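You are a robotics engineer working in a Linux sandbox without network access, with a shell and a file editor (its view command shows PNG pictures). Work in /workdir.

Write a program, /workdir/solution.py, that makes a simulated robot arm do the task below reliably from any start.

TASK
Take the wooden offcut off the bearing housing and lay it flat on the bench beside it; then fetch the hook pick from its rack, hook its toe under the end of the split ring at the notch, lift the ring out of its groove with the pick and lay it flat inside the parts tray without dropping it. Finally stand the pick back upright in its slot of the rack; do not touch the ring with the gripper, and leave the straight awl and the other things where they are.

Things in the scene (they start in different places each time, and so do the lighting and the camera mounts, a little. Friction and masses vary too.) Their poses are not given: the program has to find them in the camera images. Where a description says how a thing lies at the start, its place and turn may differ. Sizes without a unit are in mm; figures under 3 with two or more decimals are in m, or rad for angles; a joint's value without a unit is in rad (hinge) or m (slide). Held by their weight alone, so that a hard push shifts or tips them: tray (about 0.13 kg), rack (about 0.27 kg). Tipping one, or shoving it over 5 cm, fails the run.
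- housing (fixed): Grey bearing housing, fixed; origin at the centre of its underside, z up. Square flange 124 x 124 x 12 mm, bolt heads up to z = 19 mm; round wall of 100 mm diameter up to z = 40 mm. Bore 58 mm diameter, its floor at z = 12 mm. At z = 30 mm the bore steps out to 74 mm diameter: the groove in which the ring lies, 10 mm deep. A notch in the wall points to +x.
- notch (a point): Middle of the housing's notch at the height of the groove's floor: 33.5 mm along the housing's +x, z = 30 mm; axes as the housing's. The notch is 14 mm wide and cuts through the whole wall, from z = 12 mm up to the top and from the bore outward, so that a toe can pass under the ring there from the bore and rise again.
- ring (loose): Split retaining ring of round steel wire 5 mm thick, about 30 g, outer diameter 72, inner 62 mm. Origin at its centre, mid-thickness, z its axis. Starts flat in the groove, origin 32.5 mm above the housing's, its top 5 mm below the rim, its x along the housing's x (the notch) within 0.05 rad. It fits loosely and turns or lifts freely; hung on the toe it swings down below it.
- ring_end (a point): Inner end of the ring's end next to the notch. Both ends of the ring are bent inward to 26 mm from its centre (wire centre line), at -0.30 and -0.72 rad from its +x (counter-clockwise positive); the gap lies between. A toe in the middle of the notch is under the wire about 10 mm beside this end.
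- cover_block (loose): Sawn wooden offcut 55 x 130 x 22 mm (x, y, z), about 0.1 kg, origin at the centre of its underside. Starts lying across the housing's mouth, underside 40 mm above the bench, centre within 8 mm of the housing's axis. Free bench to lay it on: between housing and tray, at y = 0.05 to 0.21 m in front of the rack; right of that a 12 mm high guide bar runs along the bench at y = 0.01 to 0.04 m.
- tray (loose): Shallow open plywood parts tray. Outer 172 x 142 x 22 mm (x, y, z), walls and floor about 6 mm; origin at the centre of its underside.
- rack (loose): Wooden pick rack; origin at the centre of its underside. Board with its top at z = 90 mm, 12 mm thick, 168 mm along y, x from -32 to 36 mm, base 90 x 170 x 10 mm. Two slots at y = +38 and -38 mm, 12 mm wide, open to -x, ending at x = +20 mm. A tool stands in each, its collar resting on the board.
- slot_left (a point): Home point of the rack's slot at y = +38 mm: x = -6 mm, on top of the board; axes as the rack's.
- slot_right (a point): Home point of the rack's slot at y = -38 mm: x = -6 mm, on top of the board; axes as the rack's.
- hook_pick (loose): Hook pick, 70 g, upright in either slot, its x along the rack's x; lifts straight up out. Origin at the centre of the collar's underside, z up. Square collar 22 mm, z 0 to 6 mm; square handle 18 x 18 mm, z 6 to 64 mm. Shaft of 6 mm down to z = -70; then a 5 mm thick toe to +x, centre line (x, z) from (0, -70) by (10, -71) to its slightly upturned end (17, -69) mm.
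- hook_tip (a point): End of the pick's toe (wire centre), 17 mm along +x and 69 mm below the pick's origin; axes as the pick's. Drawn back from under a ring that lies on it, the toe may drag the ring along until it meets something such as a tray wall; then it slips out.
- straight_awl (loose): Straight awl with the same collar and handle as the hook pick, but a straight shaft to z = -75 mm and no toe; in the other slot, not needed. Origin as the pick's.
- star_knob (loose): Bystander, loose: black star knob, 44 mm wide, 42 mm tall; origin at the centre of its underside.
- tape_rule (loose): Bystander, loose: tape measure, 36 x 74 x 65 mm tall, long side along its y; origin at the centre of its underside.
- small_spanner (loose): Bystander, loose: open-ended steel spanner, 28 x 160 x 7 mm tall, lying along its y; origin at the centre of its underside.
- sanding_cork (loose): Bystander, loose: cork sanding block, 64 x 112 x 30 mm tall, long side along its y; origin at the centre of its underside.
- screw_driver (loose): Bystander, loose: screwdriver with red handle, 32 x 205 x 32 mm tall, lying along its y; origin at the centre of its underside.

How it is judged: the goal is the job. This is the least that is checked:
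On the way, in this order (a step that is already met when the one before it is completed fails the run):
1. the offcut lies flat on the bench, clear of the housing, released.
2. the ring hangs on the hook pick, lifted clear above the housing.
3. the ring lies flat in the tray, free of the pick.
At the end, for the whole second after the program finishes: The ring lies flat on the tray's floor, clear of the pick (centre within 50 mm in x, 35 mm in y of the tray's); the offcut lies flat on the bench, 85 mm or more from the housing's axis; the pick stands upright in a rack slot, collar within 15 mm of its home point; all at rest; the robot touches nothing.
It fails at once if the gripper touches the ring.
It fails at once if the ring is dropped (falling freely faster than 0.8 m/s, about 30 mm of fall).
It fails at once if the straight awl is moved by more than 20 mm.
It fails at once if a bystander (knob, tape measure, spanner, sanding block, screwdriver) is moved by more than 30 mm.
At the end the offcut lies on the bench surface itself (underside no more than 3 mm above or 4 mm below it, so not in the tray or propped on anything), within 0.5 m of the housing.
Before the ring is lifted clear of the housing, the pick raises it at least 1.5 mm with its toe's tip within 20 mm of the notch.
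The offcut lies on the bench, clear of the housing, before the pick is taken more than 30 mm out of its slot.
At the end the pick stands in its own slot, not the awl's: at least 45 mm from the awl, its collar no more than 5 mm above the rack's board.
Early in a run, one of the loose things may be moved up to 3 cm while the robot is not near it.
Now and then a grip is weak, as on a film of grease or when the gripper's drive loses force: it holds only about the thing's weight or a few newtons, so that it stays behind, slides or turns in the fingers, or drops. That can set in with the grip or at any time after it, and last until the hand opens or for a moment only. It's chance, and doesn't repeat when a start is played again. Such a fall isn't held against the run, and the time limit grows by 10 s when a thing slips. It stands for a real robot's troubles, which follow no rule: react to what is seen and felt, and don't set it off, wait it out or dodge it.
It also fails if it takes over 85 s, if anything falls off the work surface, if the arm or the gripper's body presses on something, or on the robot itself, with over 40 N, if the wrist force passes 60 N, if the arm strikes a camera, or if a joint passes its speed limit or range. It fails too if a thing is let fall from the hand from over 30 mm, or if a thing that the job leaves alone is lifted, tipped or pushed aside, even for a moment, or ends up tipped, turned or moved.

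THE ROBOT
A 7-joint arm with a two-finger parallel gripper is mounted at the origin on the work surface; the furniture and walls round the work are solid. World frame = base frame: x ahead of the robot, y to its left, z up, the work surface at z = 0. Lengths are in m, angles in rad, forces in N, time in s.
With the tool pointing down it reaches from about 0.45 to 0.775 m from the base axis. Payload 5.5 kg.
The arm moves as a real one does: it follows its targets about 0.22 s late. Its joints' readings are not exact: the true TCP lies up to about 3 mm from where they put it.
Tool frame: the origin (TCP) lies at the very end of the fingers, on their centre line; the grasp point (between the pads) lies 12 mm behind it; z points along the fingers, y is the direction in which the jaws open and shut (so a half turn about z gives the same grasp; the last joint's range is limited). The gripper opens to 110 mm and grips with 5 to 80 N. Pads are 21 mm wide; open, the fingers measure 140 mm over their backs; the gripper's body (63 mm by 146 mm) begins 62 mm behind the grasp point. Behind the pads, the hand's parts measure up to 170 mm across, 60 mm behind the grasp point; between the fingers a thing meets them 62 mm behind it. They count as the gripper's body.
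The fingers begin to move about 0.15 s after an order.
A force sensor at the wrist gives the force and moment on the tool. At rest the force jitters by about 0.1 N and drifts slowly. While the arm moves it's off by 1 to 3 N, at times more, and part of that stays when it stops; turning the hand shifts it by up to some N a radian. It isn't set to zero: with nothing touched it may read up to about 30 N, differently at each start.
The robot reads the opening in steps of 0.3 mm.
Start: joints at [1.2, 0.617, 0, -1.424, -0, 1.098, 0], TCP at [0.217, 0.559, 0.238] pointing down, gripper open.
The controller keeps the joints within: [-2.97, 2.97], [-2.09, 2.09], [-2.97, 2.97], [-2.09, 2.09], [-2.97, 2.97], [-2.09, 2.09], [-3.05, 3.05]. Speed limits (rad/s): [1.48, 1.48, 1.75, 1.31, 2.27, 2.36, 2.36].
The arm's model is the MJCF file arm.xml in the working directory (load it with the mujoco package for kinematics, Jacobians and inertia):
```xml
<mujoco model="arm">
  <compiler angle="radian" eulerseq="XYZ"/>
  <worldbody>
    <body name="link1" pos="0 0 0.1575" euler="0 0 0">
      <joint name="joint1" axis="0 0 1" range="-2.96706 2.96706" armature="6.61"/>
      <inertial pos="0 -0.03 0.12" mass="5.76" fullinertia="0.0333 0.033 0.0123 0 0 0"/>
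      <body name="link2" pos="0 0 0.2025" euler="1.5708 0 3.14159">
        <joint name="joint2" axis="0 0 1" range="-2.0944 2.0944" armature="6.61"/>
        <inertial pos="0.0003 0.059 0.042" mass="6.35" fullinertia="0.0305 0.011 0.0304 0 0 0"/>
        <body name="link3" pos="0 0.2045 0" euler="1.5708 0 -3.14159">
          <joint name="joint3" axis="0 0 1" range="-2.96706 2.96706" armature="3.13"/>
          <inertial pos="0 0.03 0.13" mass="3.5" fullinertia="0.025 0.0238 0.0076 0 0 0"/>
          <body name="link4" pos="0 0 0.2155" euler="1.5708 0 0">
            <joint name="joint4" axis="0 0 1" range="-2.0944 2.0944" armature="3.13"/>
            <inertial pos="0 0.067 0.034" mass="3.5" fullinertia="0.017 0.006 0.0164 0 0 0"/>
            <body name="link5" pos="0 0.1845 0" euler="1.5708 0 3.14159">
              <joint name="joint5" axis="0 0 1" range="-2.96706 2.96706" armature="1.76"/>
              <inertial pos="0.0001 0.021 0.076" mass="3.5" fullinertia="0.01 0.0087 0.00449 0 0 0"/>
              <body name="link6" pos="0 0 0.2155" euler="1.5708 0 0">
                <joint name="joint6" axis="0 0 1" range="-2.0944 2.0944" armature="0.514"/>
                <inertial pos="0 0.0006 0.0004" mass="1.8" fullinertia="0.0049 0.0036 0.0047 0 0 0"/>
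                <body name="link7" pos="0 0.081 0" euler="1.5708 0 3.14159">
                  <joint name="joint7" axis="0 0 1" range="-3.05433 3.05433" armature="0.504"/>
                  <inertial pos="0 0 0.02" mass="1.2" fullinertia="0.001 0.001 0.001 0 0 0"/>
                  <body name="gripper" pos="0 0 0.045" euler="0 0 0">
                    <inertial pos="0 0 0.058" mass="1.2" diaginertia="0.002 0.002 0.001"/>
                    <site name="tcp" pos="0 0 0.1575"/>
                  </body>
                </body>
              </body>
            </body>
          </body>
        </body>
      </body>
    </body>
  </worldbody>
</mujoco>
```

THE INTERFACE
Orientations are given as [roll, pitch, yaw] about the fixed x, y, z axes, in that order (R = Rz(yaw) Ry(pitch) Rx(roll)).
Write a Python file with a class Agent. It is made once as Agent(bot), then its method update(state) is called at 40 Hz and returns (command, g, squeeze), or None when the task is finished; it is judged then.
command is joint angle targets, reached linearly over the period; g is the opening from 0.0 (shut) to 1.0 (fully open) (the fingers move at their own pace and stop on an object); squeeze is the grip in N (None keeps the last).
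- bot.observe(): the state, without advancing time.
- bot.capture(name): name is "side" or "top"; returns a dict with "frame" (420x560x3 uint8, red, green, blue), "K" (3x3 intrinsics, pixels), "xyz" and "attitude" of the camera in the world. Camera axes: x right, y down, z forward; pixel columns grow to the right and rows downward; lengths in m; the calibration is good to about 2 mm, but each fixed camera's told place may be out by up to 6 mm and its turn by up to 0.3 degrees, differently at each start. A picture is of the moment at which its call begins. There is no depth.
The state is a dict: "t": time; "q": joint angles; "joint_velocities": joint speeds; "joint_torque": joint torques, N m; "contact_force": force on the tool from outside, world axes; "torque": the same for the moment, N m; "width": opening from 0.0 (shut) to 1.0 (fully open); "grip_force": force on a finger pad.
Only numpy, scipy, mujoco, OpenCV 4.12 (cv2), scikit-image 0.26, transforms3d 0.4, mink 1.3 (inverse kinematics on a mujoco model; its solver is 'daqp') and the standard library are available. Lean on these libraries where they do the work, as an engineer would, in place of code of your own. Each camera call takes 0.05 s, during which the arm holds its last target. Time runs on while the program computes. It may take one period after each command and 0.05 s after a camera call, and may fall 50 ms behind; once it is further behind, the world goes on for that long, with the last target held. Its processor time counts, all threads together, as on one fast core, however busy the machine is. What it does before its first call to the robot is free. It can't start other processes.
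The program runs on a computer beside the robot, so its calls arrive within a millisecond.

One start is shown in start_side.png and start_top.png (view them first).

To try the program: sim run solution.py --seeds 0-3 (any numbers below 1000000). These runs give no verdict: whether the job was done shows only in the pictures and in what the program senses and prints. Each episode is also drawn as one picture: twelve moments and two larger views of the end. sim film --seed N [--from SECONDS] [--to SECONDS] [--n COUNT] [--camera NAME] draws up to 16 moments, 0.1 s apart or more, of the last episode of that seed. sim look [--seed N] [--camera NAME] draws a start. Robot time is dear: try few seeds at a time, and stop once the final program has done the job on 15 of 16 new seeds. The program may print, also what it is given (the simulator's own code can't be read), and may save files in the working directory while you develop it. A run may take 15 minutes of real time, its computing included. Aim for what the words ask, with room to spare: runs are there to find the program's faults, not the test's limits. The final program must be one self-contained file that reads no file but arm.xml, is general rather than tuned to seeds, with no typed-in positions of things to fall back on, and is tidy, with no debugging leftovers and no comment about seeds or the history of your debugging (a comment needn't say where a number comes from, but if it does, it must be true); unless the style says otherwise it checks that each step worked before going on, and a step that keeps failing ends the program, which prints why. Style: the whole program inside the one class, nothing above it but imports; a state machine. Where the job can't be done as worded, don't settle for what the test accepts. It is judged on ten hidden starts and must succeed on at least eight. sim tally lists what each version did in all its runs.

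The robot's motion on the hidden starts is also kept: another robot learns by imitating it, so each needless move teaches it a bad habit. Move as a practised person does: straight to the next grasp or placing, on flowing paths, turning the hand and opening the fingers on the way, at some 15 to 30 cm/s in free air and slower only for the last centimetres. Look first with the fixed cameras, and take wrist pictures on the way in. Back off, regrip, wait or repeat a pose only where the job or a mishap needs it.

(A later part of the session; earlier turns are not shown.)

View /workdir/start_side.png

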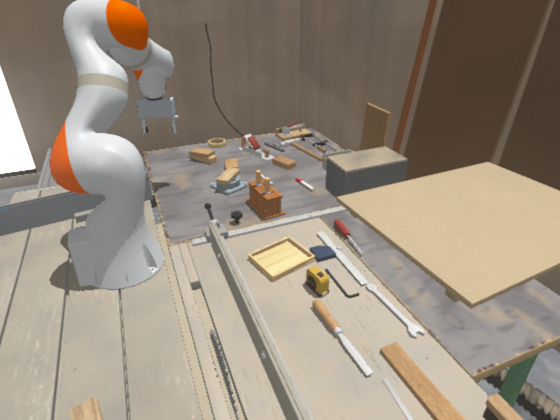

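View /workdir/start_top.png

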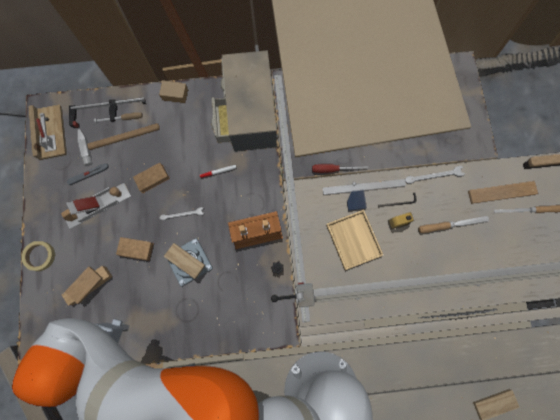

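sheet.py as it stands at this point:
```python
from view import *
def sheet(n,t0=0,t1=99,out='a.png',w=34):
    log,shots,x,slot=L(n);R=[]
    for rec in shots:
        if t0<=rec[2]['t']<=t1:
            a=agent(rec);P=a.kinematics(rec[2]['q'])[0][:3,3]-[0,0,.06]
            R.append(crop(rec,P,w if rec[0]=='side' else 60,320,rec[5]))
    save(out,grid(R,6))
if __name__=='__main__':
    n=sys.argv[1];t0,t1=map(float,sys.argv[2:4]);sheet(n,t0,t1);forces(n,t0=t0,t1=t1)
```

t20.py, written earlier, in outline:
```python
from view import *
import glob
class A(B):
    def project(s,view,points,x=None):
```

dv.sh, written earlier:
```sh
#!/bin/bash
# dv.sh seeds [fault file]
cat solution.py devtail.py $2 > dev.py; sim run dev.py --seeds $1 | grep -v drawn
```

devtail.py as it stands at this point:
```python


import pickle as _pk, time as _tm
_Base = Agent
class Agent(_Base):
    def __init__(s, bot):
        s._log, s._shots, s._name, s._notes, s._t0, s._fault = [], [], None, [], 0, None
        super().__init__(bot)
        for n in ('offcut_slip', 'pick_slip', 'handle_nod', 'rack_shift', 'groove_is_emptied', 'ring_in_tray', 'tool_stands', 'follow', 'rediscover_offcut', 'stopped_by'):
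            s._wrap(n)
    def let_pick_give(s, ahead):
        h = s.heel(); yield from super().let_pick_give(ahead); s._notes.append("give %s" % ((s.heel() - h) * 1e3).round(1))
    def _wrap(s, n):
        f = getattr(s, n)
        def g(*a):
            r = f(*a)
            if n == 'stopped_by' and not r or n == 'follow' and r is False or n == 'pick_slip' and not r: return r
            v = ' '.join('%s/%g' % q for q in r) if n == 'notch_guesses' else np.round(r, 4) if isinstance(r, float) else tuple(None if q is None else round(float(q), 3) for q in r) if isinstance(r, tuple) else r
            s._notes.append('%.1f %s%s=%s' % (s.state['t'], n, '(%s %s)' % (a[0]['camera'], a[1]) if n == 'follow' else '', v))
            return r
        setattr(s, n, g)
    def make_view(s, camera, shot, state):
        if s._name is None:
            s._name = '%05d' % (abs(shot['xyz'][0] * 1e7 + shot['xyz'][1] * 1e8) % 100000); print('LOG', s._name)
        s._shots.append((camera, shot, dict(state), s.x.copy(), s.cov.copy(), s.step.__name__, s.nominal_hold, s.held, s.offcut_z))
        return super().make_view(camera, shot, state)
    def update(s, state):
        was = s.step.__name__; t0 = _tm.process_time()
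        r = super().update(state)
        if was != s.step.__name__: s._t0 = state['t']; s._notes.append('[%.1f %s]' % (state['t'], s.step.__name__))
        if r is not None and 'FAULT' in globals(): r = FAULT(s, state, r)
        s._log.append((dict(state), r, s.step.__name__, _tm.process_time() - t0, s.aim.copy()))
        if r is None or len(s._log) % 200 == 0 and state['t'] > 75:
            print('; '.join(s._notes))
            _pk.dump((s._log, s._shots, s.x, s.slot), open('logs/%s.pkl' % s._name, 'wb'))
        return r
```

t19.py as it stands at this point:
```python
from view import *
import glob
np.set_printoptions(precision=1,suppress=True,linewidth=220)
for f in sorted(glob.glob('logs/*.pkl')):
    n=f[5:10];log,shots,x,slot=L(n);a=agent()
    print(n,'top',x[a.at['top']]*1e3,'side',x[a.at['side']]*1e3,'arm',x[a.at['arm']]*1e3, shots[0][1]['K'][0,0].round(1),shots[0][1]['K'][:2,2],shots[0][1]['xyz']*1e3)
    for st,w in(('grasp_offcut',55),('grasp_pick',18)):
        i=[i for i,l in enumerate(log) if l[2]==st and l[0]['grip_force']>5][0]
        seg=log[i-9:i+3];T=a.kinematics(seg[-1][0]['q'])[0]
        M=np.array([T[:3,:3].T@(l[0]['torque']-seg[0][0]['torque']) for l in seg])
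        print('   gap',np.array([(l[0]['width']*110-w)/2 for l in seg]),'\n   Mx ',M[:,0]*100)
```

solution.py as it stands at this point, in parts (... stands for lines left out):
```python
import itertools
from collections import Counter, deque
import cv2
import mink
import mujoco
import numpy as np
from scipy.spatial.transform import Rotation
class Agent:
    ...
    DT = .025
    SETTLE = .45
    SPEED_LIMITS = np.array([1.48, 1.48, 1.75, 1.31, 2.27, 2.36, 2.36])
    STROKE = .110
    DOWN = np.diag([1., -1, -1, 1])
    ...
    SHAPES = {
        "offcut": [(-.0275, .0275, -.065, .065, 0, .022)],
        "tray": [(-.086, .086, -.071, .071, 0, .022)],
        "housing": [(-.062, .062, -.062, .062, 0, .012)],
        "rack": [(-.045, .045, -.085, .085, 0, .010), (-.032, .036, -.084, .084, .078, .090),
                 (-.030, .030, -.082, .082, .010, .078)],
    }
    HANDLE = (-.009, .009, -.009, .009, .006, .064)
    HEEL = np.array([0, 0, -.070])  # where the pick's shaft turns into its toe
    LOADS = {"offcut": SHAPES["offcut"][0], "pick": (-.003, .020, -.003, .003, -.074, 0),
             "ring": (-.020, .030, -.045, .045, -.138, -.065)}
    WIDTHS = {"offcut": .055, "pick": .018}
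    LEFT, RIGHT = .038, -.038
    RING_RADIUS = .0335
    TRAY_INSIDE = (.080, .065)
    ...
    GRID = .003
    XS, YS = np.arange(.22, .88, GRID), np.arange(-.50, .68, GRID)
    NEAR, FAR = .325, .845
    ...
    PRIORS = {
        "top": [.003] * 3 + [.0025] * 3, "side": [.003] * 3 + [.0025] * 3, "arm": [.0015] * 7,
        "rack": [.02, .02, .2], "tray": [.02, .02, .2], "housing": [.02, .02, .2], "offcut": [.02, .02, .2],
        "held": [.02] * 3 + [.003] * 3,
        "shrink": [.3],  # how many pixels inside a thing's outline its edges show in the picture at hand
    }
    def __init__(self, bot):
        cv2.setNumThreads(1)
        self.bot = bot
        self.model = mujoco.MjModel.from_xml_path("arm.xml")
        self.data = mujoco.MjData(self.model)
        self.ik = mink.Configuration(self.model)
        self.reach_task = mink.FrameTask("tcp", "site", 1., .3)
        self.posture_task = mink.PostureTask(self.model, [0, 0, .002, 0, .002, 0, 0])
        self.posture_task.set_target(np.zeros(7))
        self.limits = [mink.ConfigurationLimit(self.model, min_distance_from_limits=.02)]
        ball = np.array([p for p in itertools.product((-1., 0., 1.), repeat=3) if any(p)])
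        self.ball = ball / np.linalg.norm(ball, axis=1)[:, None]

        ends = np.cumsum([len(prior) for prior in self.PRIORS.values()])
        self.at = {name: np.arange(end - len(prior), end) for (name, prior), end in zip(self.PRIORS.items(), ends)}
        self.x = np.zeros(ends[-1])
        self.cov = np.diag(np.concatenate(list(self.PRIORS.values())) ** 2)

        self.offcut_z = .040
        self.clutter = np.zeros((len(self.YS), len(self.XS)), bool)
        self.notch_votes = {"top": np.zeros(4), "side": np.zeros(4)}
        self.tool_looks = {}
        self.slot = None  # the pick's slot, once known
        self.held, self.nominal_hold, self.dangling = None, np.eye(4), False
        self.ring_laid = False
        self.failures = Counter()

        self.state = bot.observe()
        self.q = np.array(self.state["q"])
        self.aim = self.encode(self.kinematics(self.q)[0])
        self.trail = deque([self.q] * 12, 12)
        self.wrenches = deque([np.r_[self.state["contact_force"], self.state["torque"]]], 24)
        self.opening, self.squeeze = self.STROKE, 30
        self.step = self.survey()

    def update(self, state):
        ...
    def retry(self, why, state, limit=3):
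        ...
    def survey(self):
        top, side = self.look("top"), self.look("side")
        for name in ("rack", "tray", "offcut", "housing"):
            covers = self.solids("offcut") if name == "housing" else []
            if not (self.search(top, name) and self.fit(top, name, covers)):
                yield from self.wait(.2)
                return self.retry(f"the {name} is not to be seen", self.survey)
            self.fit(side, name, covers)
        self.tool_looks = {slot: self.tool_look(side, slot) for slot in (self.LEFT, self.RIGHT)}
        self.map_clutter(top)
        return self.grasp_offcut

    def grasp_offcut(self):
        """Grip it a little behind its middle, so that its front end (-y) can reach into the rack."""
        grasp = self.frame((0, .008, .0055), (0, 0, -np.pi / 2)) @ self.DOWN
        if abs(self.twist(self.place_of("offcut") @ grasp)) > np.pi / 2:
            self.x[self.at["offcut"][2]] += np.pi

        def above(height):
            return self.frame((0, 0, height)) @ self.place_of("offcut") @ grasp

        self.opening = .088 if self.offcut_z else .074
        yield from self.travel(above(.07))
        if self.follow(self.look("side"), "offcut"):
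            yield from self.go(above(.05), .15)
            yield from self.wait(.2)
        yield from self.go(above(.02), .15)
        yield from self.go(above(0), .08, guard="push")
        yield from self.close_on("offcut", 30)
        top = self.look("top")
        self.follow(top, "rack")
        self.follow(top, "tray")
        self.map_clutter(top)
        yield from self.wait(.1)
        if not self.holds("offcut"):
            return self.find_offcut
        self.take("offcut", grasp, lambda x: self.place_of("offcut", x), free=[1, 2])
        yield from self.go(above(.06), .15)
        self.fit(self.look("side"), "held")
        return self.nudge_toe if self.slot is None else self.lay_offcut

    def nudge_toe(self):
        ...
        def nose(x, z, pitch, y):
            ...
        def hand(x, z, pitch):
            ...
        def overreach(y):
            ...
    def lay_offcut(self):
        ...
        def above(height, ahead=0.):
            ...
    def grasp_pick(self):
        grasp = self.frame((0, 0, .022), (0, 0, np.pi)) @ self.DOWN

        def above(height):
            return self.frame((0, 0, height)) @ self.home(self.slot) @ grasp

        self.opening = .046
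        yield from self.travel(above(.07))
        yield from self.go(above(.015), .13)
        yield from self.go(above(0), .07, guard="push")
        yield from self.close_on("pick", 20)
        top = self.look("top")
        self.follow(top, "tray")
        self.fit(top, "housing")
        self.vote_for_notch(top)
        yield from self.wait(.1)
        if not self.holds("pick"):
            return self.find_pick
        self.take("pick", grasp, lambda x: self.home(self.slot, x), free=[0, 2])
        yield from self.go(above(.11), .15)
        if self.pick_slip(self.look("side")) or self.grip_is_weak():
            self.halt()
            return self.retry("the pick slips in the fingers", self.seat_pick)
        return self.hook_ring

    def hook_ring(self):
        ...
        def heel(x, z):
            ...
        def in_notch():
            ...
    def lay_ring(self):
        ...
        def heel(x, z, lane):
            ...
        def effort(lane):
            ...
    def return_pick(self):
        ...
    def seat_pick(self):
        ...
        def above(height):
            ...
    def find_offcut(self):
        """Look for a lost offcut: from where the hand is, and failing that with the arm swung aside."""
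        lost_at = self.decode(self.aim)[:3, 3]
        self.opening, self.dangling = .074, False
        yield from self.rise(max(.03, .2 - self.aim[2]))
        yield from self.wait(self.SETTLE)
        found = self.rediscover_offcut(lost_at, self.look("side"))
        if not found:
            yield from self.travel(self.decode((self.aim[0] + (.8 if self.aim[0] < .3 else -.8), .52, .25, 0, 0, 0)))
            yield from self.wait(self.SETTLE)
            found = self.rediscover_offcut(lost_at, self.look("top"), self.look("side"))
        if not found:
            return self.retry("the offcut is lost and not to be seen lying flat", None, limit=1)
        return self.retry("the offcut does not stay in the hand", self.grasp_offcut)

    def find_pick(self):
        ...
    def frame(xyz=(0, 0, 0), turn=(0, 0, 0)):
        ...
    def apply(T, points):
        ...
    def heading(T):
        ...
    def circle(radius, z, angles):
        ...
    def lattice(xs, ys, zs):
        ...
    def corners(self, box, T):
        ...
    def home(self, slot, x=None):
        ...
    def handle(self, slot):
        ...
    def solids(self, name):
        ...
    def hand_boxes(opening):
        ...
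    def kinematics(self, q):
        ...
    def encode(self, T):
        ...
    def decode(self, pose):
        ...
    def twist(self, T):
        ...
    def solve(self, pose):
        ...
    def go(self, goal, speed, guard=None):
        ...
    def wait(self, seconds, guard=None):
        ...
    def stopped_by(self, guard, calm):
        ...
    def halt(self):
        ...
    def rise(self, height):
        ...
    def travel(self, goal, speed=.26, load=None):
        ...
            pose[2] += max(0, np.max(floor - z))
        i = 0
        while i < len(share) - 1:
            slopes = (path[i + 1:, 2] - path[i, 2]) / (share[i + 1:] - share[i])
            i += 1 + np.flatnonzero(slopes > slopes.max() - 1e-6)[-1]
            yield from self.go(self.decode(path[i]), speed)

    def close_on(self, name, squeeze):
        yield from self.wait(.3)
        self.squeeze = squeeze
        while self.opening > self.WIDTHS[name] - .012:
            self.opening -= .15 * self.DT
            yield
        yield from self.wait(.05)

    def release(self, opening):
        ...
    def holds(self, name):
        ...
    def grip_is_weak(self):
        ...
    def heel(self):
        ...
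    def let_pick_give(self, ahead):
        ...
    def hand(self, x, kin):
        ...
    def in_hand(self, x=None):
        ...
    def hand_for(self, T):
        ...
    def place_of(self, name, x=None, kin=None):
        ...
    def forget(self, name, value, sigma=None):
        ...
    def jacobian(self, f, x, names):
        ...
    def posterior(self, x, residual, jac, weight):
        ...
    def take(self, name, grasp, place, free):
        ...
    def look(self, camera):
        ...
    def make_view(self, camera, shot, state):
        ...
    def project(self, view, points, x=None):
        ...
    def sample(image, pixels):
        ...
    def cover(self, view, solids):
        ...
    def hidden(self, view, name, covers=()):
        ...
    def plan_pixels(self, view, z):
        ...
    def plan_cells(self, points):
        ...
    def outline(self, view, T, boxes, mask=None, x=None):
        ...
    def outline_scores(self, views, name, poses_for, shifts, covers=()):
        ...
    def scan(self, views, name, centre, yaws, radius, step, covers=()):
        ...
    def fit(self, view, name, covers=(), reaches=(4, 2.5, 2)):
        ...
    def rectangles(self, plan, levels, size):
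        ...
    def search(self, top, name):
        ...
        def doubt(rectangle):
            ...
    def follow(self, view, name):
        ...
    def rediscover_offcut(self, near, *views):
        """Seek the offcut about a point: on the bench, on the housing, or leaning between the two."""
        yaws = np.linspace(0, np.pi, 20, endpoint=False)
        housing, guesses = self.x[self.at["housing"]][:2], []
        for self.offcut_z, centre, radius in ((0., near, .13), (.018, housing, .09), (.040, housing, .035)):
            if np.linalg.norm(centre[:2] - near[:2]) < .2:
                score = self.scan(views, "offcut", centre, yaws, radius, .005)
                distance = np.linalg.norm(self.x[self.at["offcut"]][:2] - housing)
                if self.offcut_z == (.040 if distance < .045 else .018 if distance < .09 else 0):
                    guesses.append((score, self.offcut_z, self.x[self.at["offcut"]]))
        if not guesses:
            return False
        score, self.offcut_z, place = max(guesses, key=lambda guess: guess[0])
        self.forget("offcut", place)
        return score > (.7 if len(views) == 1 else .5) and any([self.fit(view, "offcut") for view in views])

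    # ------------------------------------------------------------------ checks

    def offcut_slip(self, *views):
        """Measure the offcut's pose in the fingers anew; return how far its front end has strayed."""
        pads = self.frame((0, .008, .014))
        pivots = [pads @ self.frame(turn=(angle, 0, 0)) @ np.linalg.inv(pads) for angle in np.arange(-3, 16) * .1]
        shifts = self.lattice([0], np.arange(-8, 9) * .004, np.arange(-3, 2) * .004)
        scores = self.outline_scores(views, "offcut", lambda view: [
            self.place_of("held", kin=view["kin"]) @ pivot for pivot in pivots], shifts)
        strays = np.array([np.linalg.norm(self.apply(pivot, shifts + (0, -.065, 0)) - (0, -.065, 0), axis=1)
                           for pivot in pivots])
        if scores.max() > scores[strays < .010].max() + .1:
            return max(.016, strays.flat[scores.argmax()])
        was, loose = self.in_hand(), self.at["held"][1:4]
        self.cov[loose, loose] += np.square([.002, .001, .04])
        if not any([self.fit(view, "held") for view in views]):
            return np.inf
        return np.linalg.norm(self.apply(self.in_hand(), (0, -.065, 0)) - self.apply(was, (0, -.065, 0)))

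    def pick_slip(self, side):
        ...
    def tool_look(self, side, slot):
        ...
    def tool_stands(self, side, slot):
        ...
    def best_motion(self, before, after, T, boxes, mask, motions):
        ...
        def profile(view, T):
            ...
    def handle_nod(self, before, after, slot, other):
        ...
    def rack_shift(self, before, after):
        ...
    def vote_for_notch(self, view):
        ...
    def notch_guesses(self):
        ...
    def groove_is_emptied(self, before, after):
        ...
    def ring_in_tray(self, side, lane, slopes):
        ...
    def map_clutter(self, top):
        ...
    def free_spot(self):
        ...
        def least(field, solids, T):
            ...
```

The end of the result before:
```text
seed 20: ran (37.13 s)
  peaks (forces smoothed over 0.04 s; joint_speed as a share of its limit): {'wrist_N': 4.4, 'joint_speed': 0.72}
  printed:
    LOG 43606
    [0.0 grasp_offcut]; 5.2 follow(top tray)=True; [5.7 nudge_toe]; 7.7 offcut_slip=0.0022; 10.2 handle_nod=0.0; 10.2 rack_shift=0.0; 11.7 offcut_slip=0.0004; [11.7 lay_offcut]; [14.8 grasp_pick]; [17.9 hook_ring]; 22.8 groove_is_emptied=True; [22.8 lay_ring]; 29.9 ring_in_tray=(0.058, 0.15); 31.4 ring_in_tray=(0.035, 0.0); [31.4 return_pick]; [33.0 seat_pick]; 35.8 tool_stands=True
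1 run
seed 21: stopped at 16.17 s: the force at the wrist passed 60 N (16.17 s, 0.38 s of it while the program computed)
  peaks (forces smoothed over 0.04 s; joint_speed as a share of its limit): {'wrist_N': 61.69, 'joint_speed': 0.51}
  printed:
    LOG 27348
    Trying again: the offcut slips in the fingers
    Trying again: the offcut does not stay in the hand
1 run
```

```bash
cd /workdir && sim film --seed 21 --from 5.5 --to 16.2 --n 16 --camera side; sim film --seed 21 --from 5.5 --to 16.2 --n 16 --camera top
```

```text
picture: /workdir/pics/part_1_21.png
picture: /workdir/pics/part_2_21.png
```

View /workdir/pics/part_1_21.png

View /workdir/pics/part_2_21.png

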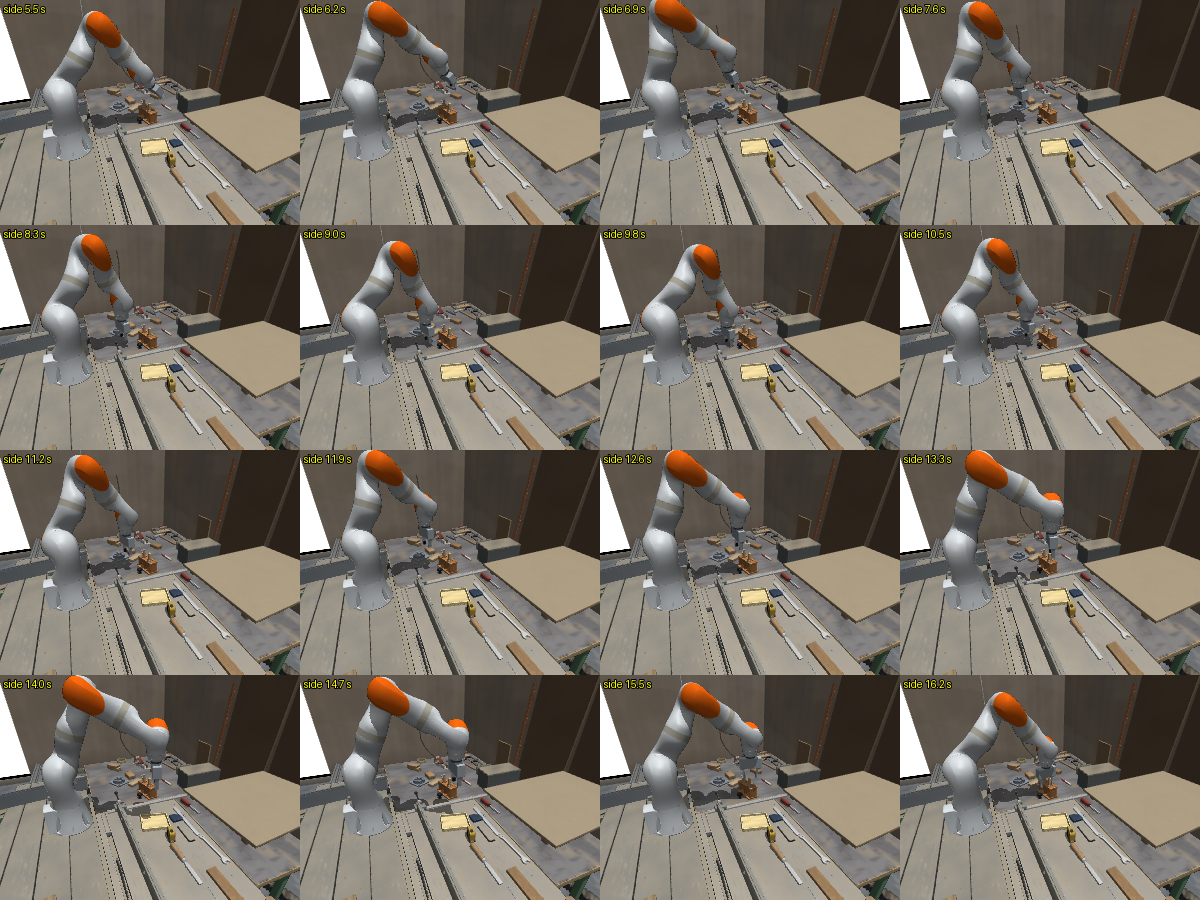

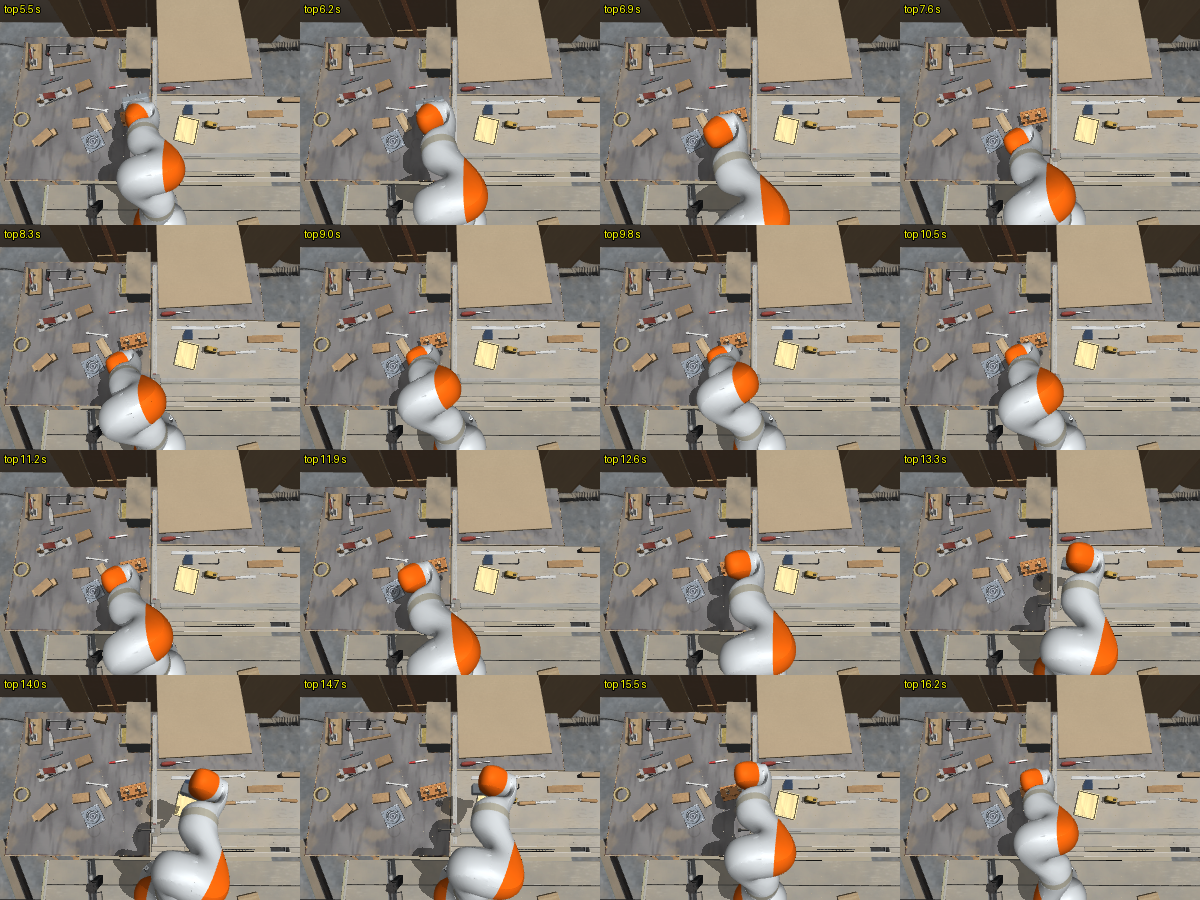

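```bash
cd /workdir && python - <<'E'
s=open('solution.py').read()
def rep(a,b):
    global s
    assert s.count(a)==1,a
    s=s.replace(a,b)
def between(a,b,new):
    global s
    i=s.index(a);j=s.index(b,i);s=s[:i]+new+s[j:]
rep("        self.tool_looks = {}\n","        self.tool_looks, self.backdrops = {}, {}\n")
rep('''        self.map_clutter(top)
        return self.grasp_offcut
''','''        for view in (top, side):
            movable = self.cover(view, view["robot"] + self.solids("offcut") + self.solids("tray"))
            self.backdrops[view["camera"]] = np.where(movable, np.median(view["warmth"][::4, ::4]), view["warmth"])
        self.map_clutter(top)
        return self.grasp_offcut
''')
rep('''        yield from self.travel(above(.07))
        if self.follow(self.look("side"), "offcut"):''','''        if not self.hand_fits(above(0)):
            return self.retry("the offcut lies where the hand cannot grip it", None, limit=1)
        yield from self.travel(above(.07))
        if self.follow(self.look("side"), "offcut"):''')
rep('''    def close_on(self''','''    def hand_fits(self, T):
        """True if the open hand can come straight down to T without meeting the rack, the tray or the housing."""
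        things = self.solids("rack") + self.solids("tray") + [self.handle(self.LEFT), self.handle(self.RIGHT)]
        things.append(self.place_of("housing")[:3, 3] + self.circle(.05, .04, np.linspace(0, 2 * np.pi, 12)))
        for part, thing in itertools.product([self.corners(box, T) for box in self.hand_boxes(self.opening)], things):
            plans = (cv2.convexHull(self.plan_cells(solid).astype(np.float32)) for solid in (part, thing))
            if part[:, 2].min() < thing[:, 2].max() and cv2.intersectConvexConvex(*plans)[0] > 0:
                return False
        return True

    def close_on(self''')
rep('''leaning between the two."""
''','''leaning between the two."""
        changes = [{**view, "warmth": view["warmth"] - self.backdrops[view["camera"]]} for view in views]
''')
rep('score = self.scan(views, "offcut", centre, yaws, radius, .005)','score = self.scan(changes, "offcut", centre, yaws, radius, .005, self.solids("tray"))')
rep('''        return self.retry("the offcut does not stay in the hand", self.grasp_offcut)''','''        if self.slot is not None and self.offcut_lies_free():
            return self.grasp_pick
        return self.retry("the offcut does not stay in the hand", self.grasp_offcut)''')
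open('solution.py','w').write(s)
E
grep -n "def offcut_slip" solution.py
```

```text
884:    def offcut_slip(self, *views):
```

```bash
cd /workdir && python - <<'E'
s=open('solution.py').read()
def rep(a,b):
    global s
    assert s.count(a)==1,a
    s=s.replace(a,b)
rep('''        if self.slot is not None and self.offcut_lies_free():
            return self.grasp_pick
''','')
rep('''        if not self.hand_fits(above(0)):
''','''        if not self.hand_fits(above(0)):
            if self.slot is not None and not self.offcut_z:
                print("The offcut stays where it fell on the bench: the hand cannot grip it there")
                return self.grasp_pick
''')
open('solution.py','w').write(s)
d=open('devtail.py').read()
d=d.replace("if r is None or len","big = np.linalg.norm(s.wrenches[-1][:3] - s.wrenches[0][:3]) > 35\n        if r is None or big or len")
open('devtail.py','w').write(d)
E
(cat fbase.py; echo "PLAN=[('nudge_toe',.7,.2,57),('hook_ring',.6,.05,18.6)]") > f2.py
(cat fbase.py; echo "PLAN=[('nudge_toe',.1,99,54.85)]") > f1.py
./dv.sh 21 f2.py;./dv.sh 22 f1.py
```

```text
seed 21: ran (46.36 s, 0.18 s of it while the program computed)
  peaks (forces smoothed over 0.04 s; joint_speed as a share of its limit): {'wrist_N': 8.99, 'joint_speed': 0.63}
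  printed:
    LOG 27348
    Trying again: the offcut does not stay in the hand
    Trying again: the pick slips in the fingers
    [0.0 grasp_offcut]; [2.9 nudge_toe]; [4.0 find_offcut]; 4.6 rediscover_offcut=True; [4.6 grasp_offcut]; 6.6 follow(top tray)=True; [7.2 nudge_toe]; 9.0 offcut_slip=0.0005; 11.5 handle_nod=0.01; 11.5 rack_shift=0.0; 13.0 offcut_slip=0.0014; [13.0 lay_offcut]; [16.2 grasp_pick]; [19.2 hook_ring]; 20.9 pick_slip=True; [21.2 return_pick]; [22.6 seat_pick]; 25.5 tool_stands=True; [25.5 grasp_pick]; [27.9 hook_ring]; 32.1 groove_is_emptied=True; [32.1 lay_ring]; 39.0 ring_in_tray=(0.055, 0.15); 40.5 ring_in_tray=(0.033, 0.0); [40.5 return_pick]; [42.2 seat_pick]; 45.0 tool_stands=True
1 run
seed 22: stopped at 21.01 s: the force at the wrist passed 60 N (21.01 s, 0.85 s of it while the program computed)
  peaks (forces smoothed over 0.04 s; joint_speed as a share of its limit): {'wrist_N': 69.09, 'joint_speed': 0.39}
  printed:
    LOG 85257
    Trying again: the offcut does not stay in the hand
    Trying again: the offcut slips in the fingers
    [0.0 grasp_offcut]; 4.6 follow(top tray)=True; [5.2 nudge_toe]; [5.3 find_offcut]; 6.4 rediscover_offcut=False; 8.8 rediscover_offcut=True; [8.8 grasp_offcut]; [12.9 nudge_toe]; 15.0 offcut_slip=inf; [15.5 lay_offcut]; 19.9 follow(side offcut)=True; [19.9 grasp_offcut]
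1 run
```

```bash
cd /workdir && python sheet.py 85257 4 22
```

View /workdir/a.png

View /workdir/c.png

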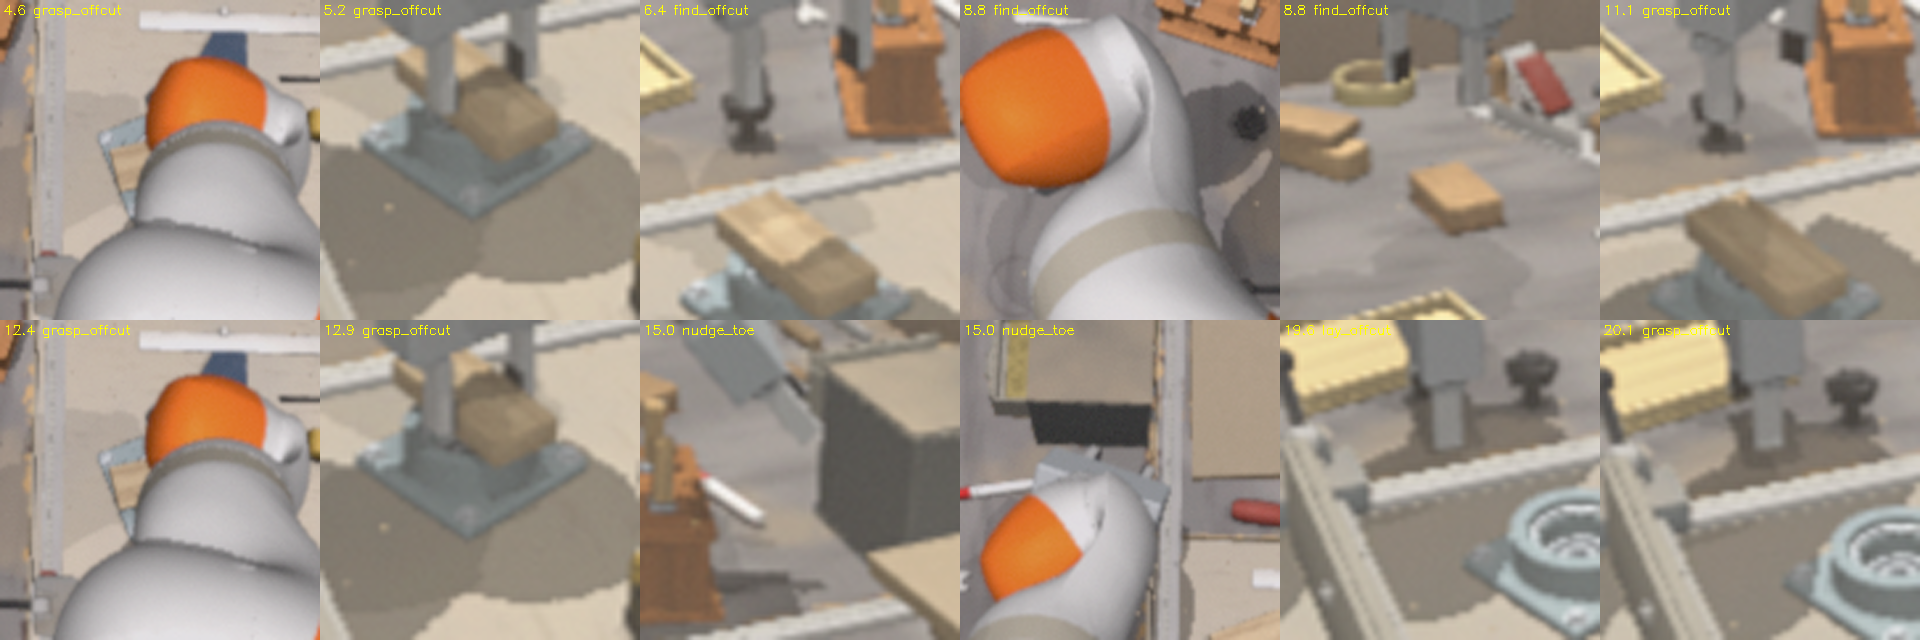

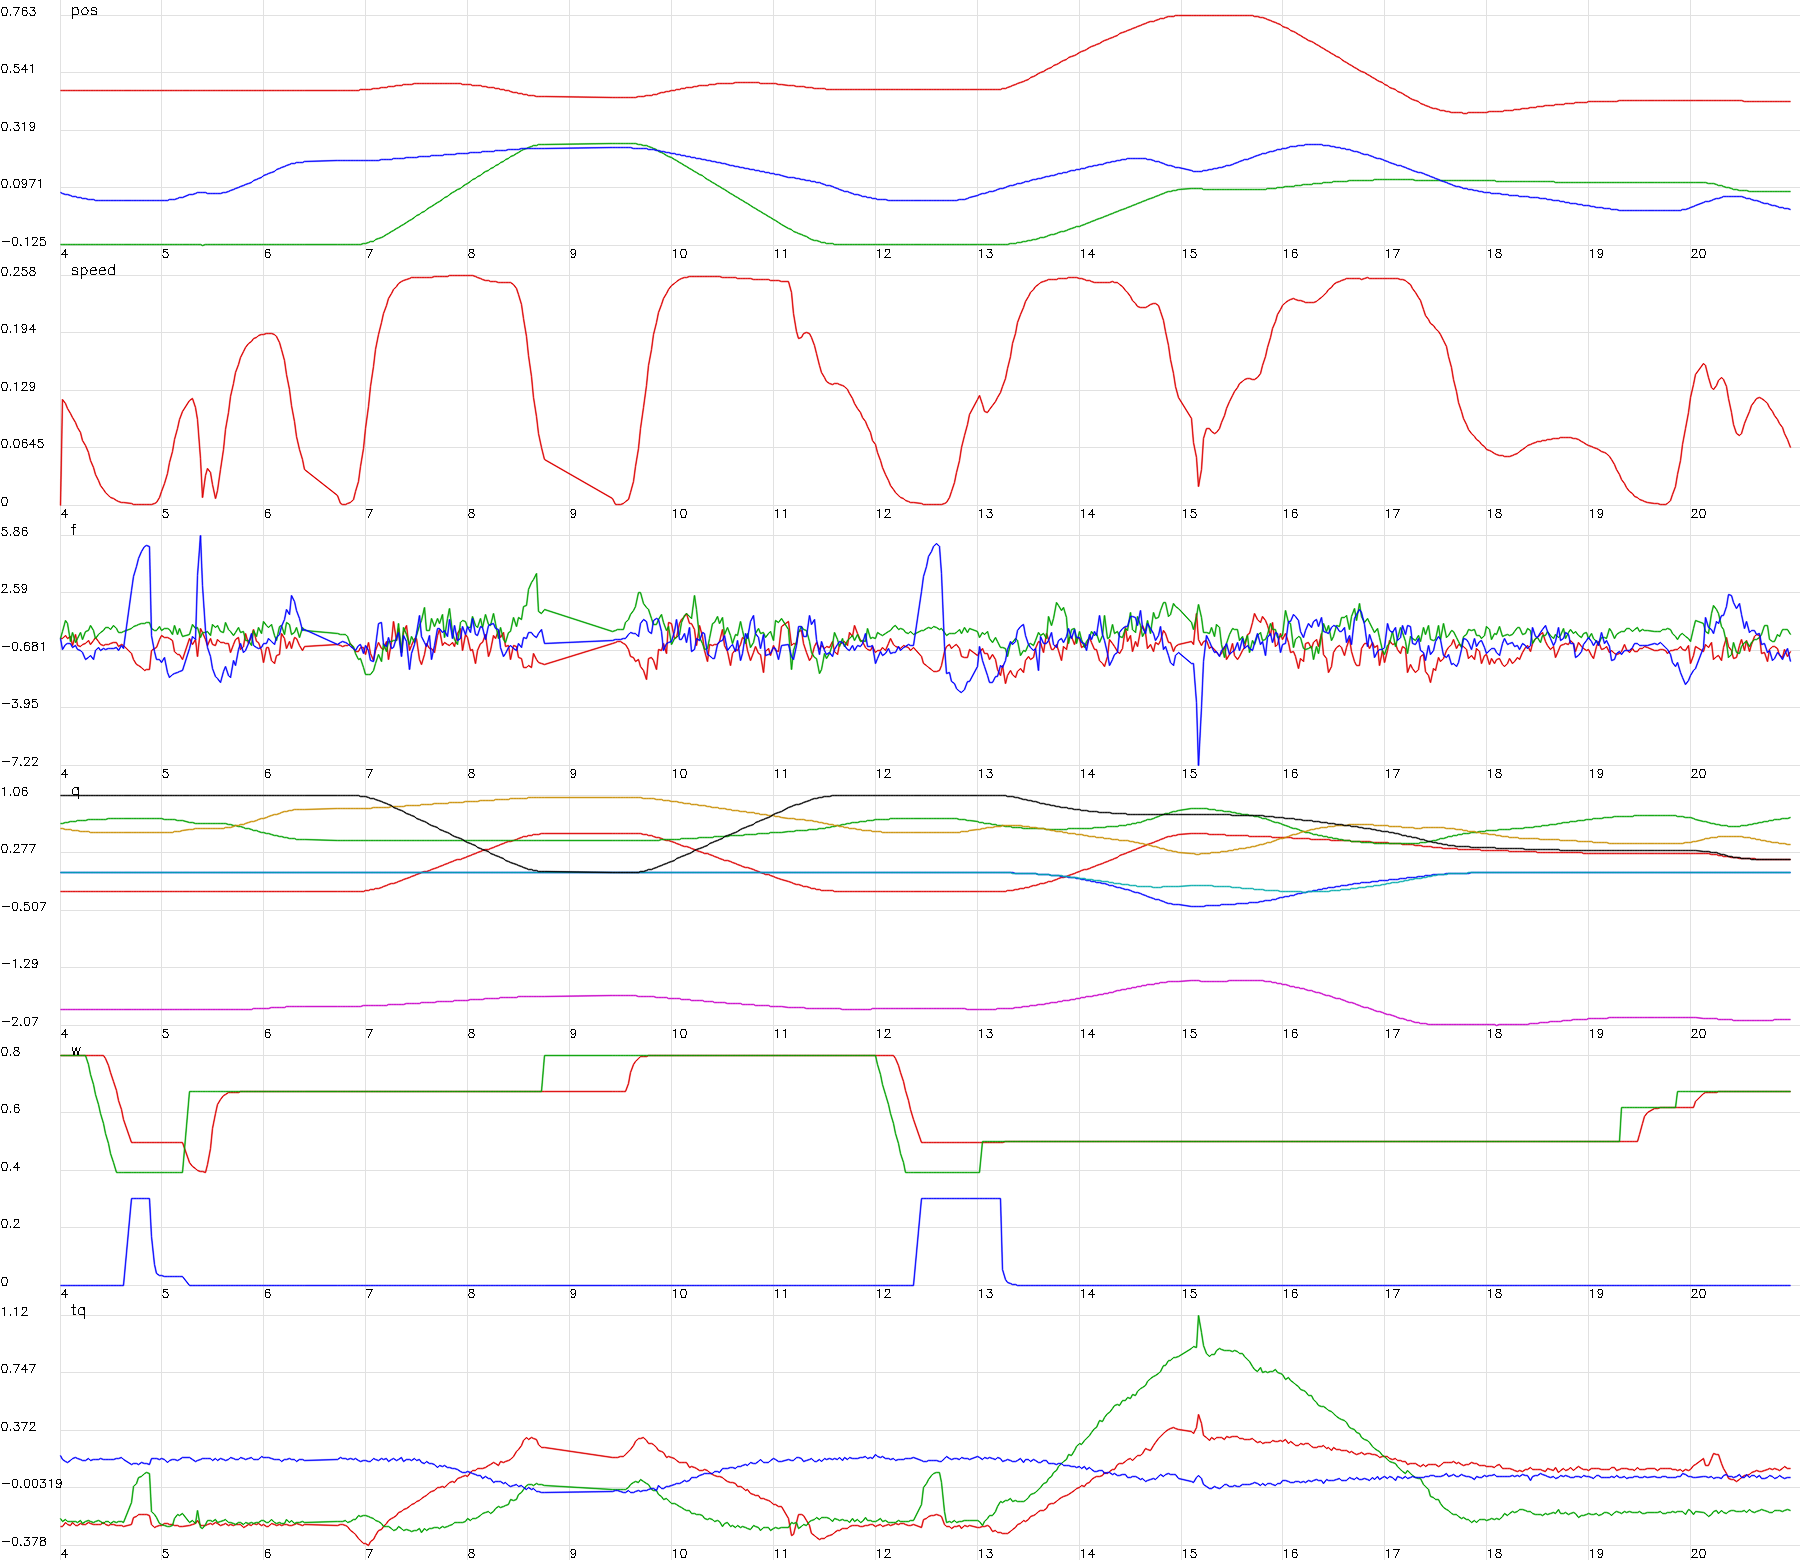

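```bash
cd /workdir && cat > t25.py <<'E'
from t20 import *
for f in sorted(glob.glob('logs/*.pkl')):
    log,shots,x,slot=pickle.load(open(f,'rb'))
    a=replay(B,shots[:2]);out=[];sc=a.scan
    def scan(*k):
        r=sc(*k);out.append('%.2f'%r);return r
    a.scan=scan
    for r in shots:
        if r[0]=='side' and r[5] in('find_offcut','lay_offcut') or r is shots[2]:
            a.x[:len(r[3])]=r[3];a.offcut_z=r[8];v=a.make_view(*r[:3]);near=a.place_of('offcut')[:3,3];keep=a.x.copy()
            out.append('| %s %.1f'%(r[5],r[2]['t']));out.append(str(a.follow(v,'offcut')));a.x=keep;out.append(str(a.rediscover_offcut(near,v)))
    for r in shots:
        if r[0]=='top' and r[5]=='grasp_pick':
            a.x[:len(r[3])]=r[3];out.append('| tray');out.append(str(a.follow(a.make_view(*r[:3]),'tray')))
    print(f[5:10],*out, np.median(v['warmth']).round(2))
E
python t25.py
```

```text
11749 | grasp_offcut 3.5 0.90 False 0.79 0.86 0.88 True | lay_offcut 14.5 0.80 False 0.81 True | tray None 0.18
12914 | grasp_offcut 3.7 0.89 False 0.87 0.89 0.87 True | lay_offcut 14.6 0.81 False 0.81 True | tray 0.91 False 0.16
27348 | grasp_offcut 1.1 0.77 False 0.77 0.80 0.84 True | find_offcut 4.6 0.18 None 0.81 0.38 0.14 True | lay_offcut 15.9 0.79 False 0.81 0.27 0.12 True | tray 0.93 False | tray 0.93 False 0.16
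28128 | grasp_offcut 3.4 0.89 False 0.87 0.88 0.86 True | lay_offcut 14.7 0.77 False 0.79 True | tray 0.93 False 0.2
32585 | grasp_offcut 1.5 0.64 False 0.79 0.78 0.78 True | lay_offcut 12.4 0.81 False 0.81 0.34 0.32 True | tray 0.72 False 0.22
40179 | grasp_offcut 1.7 0.85 False 0.85 0.85 0.83 True | lay_offcut 12.3 0.79 True 0.79 0.43 0.32 True | tray 0.83 False 0.18
43606 | grasp_offcut 3.9 0.89 False 0.87 0.88 0.87 True | lay_offcut 14.5 0.82 False 0.82 True | tray 0.91 False 0.17
50555 | grasp_offcut 3.5 0.88 False 0.85 0.86 0.88 True | lay_offcut 14.7 0.82 False 0.82 True | tray 0.94 False 0.16
53337 | grasp_offcut 3.3 0.89 False 0.85 0.88 0.88 True | lay_offcut 14.6 0.71 False 0.70 0.63 0.26 True | tray None | tray None 0.21
55058 | grasp_offcut 1.5 0.63 False 0.77 0.81 0.83 True | lay_offcut 12.1 0.77 False 0.76 0.42 0.23 True | tray 0.93 False 0.2
62661 | grasp_offcut 3.4 0.88 False 0.88 0.88 0.87 True | lay_offcut 14.7 0.82 False 0.82 True | tray 0.76 False | tray 0.76 False 0.2
85257 | grasp_offcut 3.3 0.87 False 0.86 0.84 0.68 False | find_offcut 6.4 0.85 False 0.81 0.78 0.69 False | find_offcut 8.8 0.87 False 0.85 0.81 0.73 True | lay_offcut 19.6 0.50 True 0.28 False 0.21
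88669 | grasp_offcut 1.6 0.81 False 0.83 0.82 0.68 False | lay_offcut 12.4 0.75 False 0.76 0.35 0.09 True | tray 0.93 False 0.26
```

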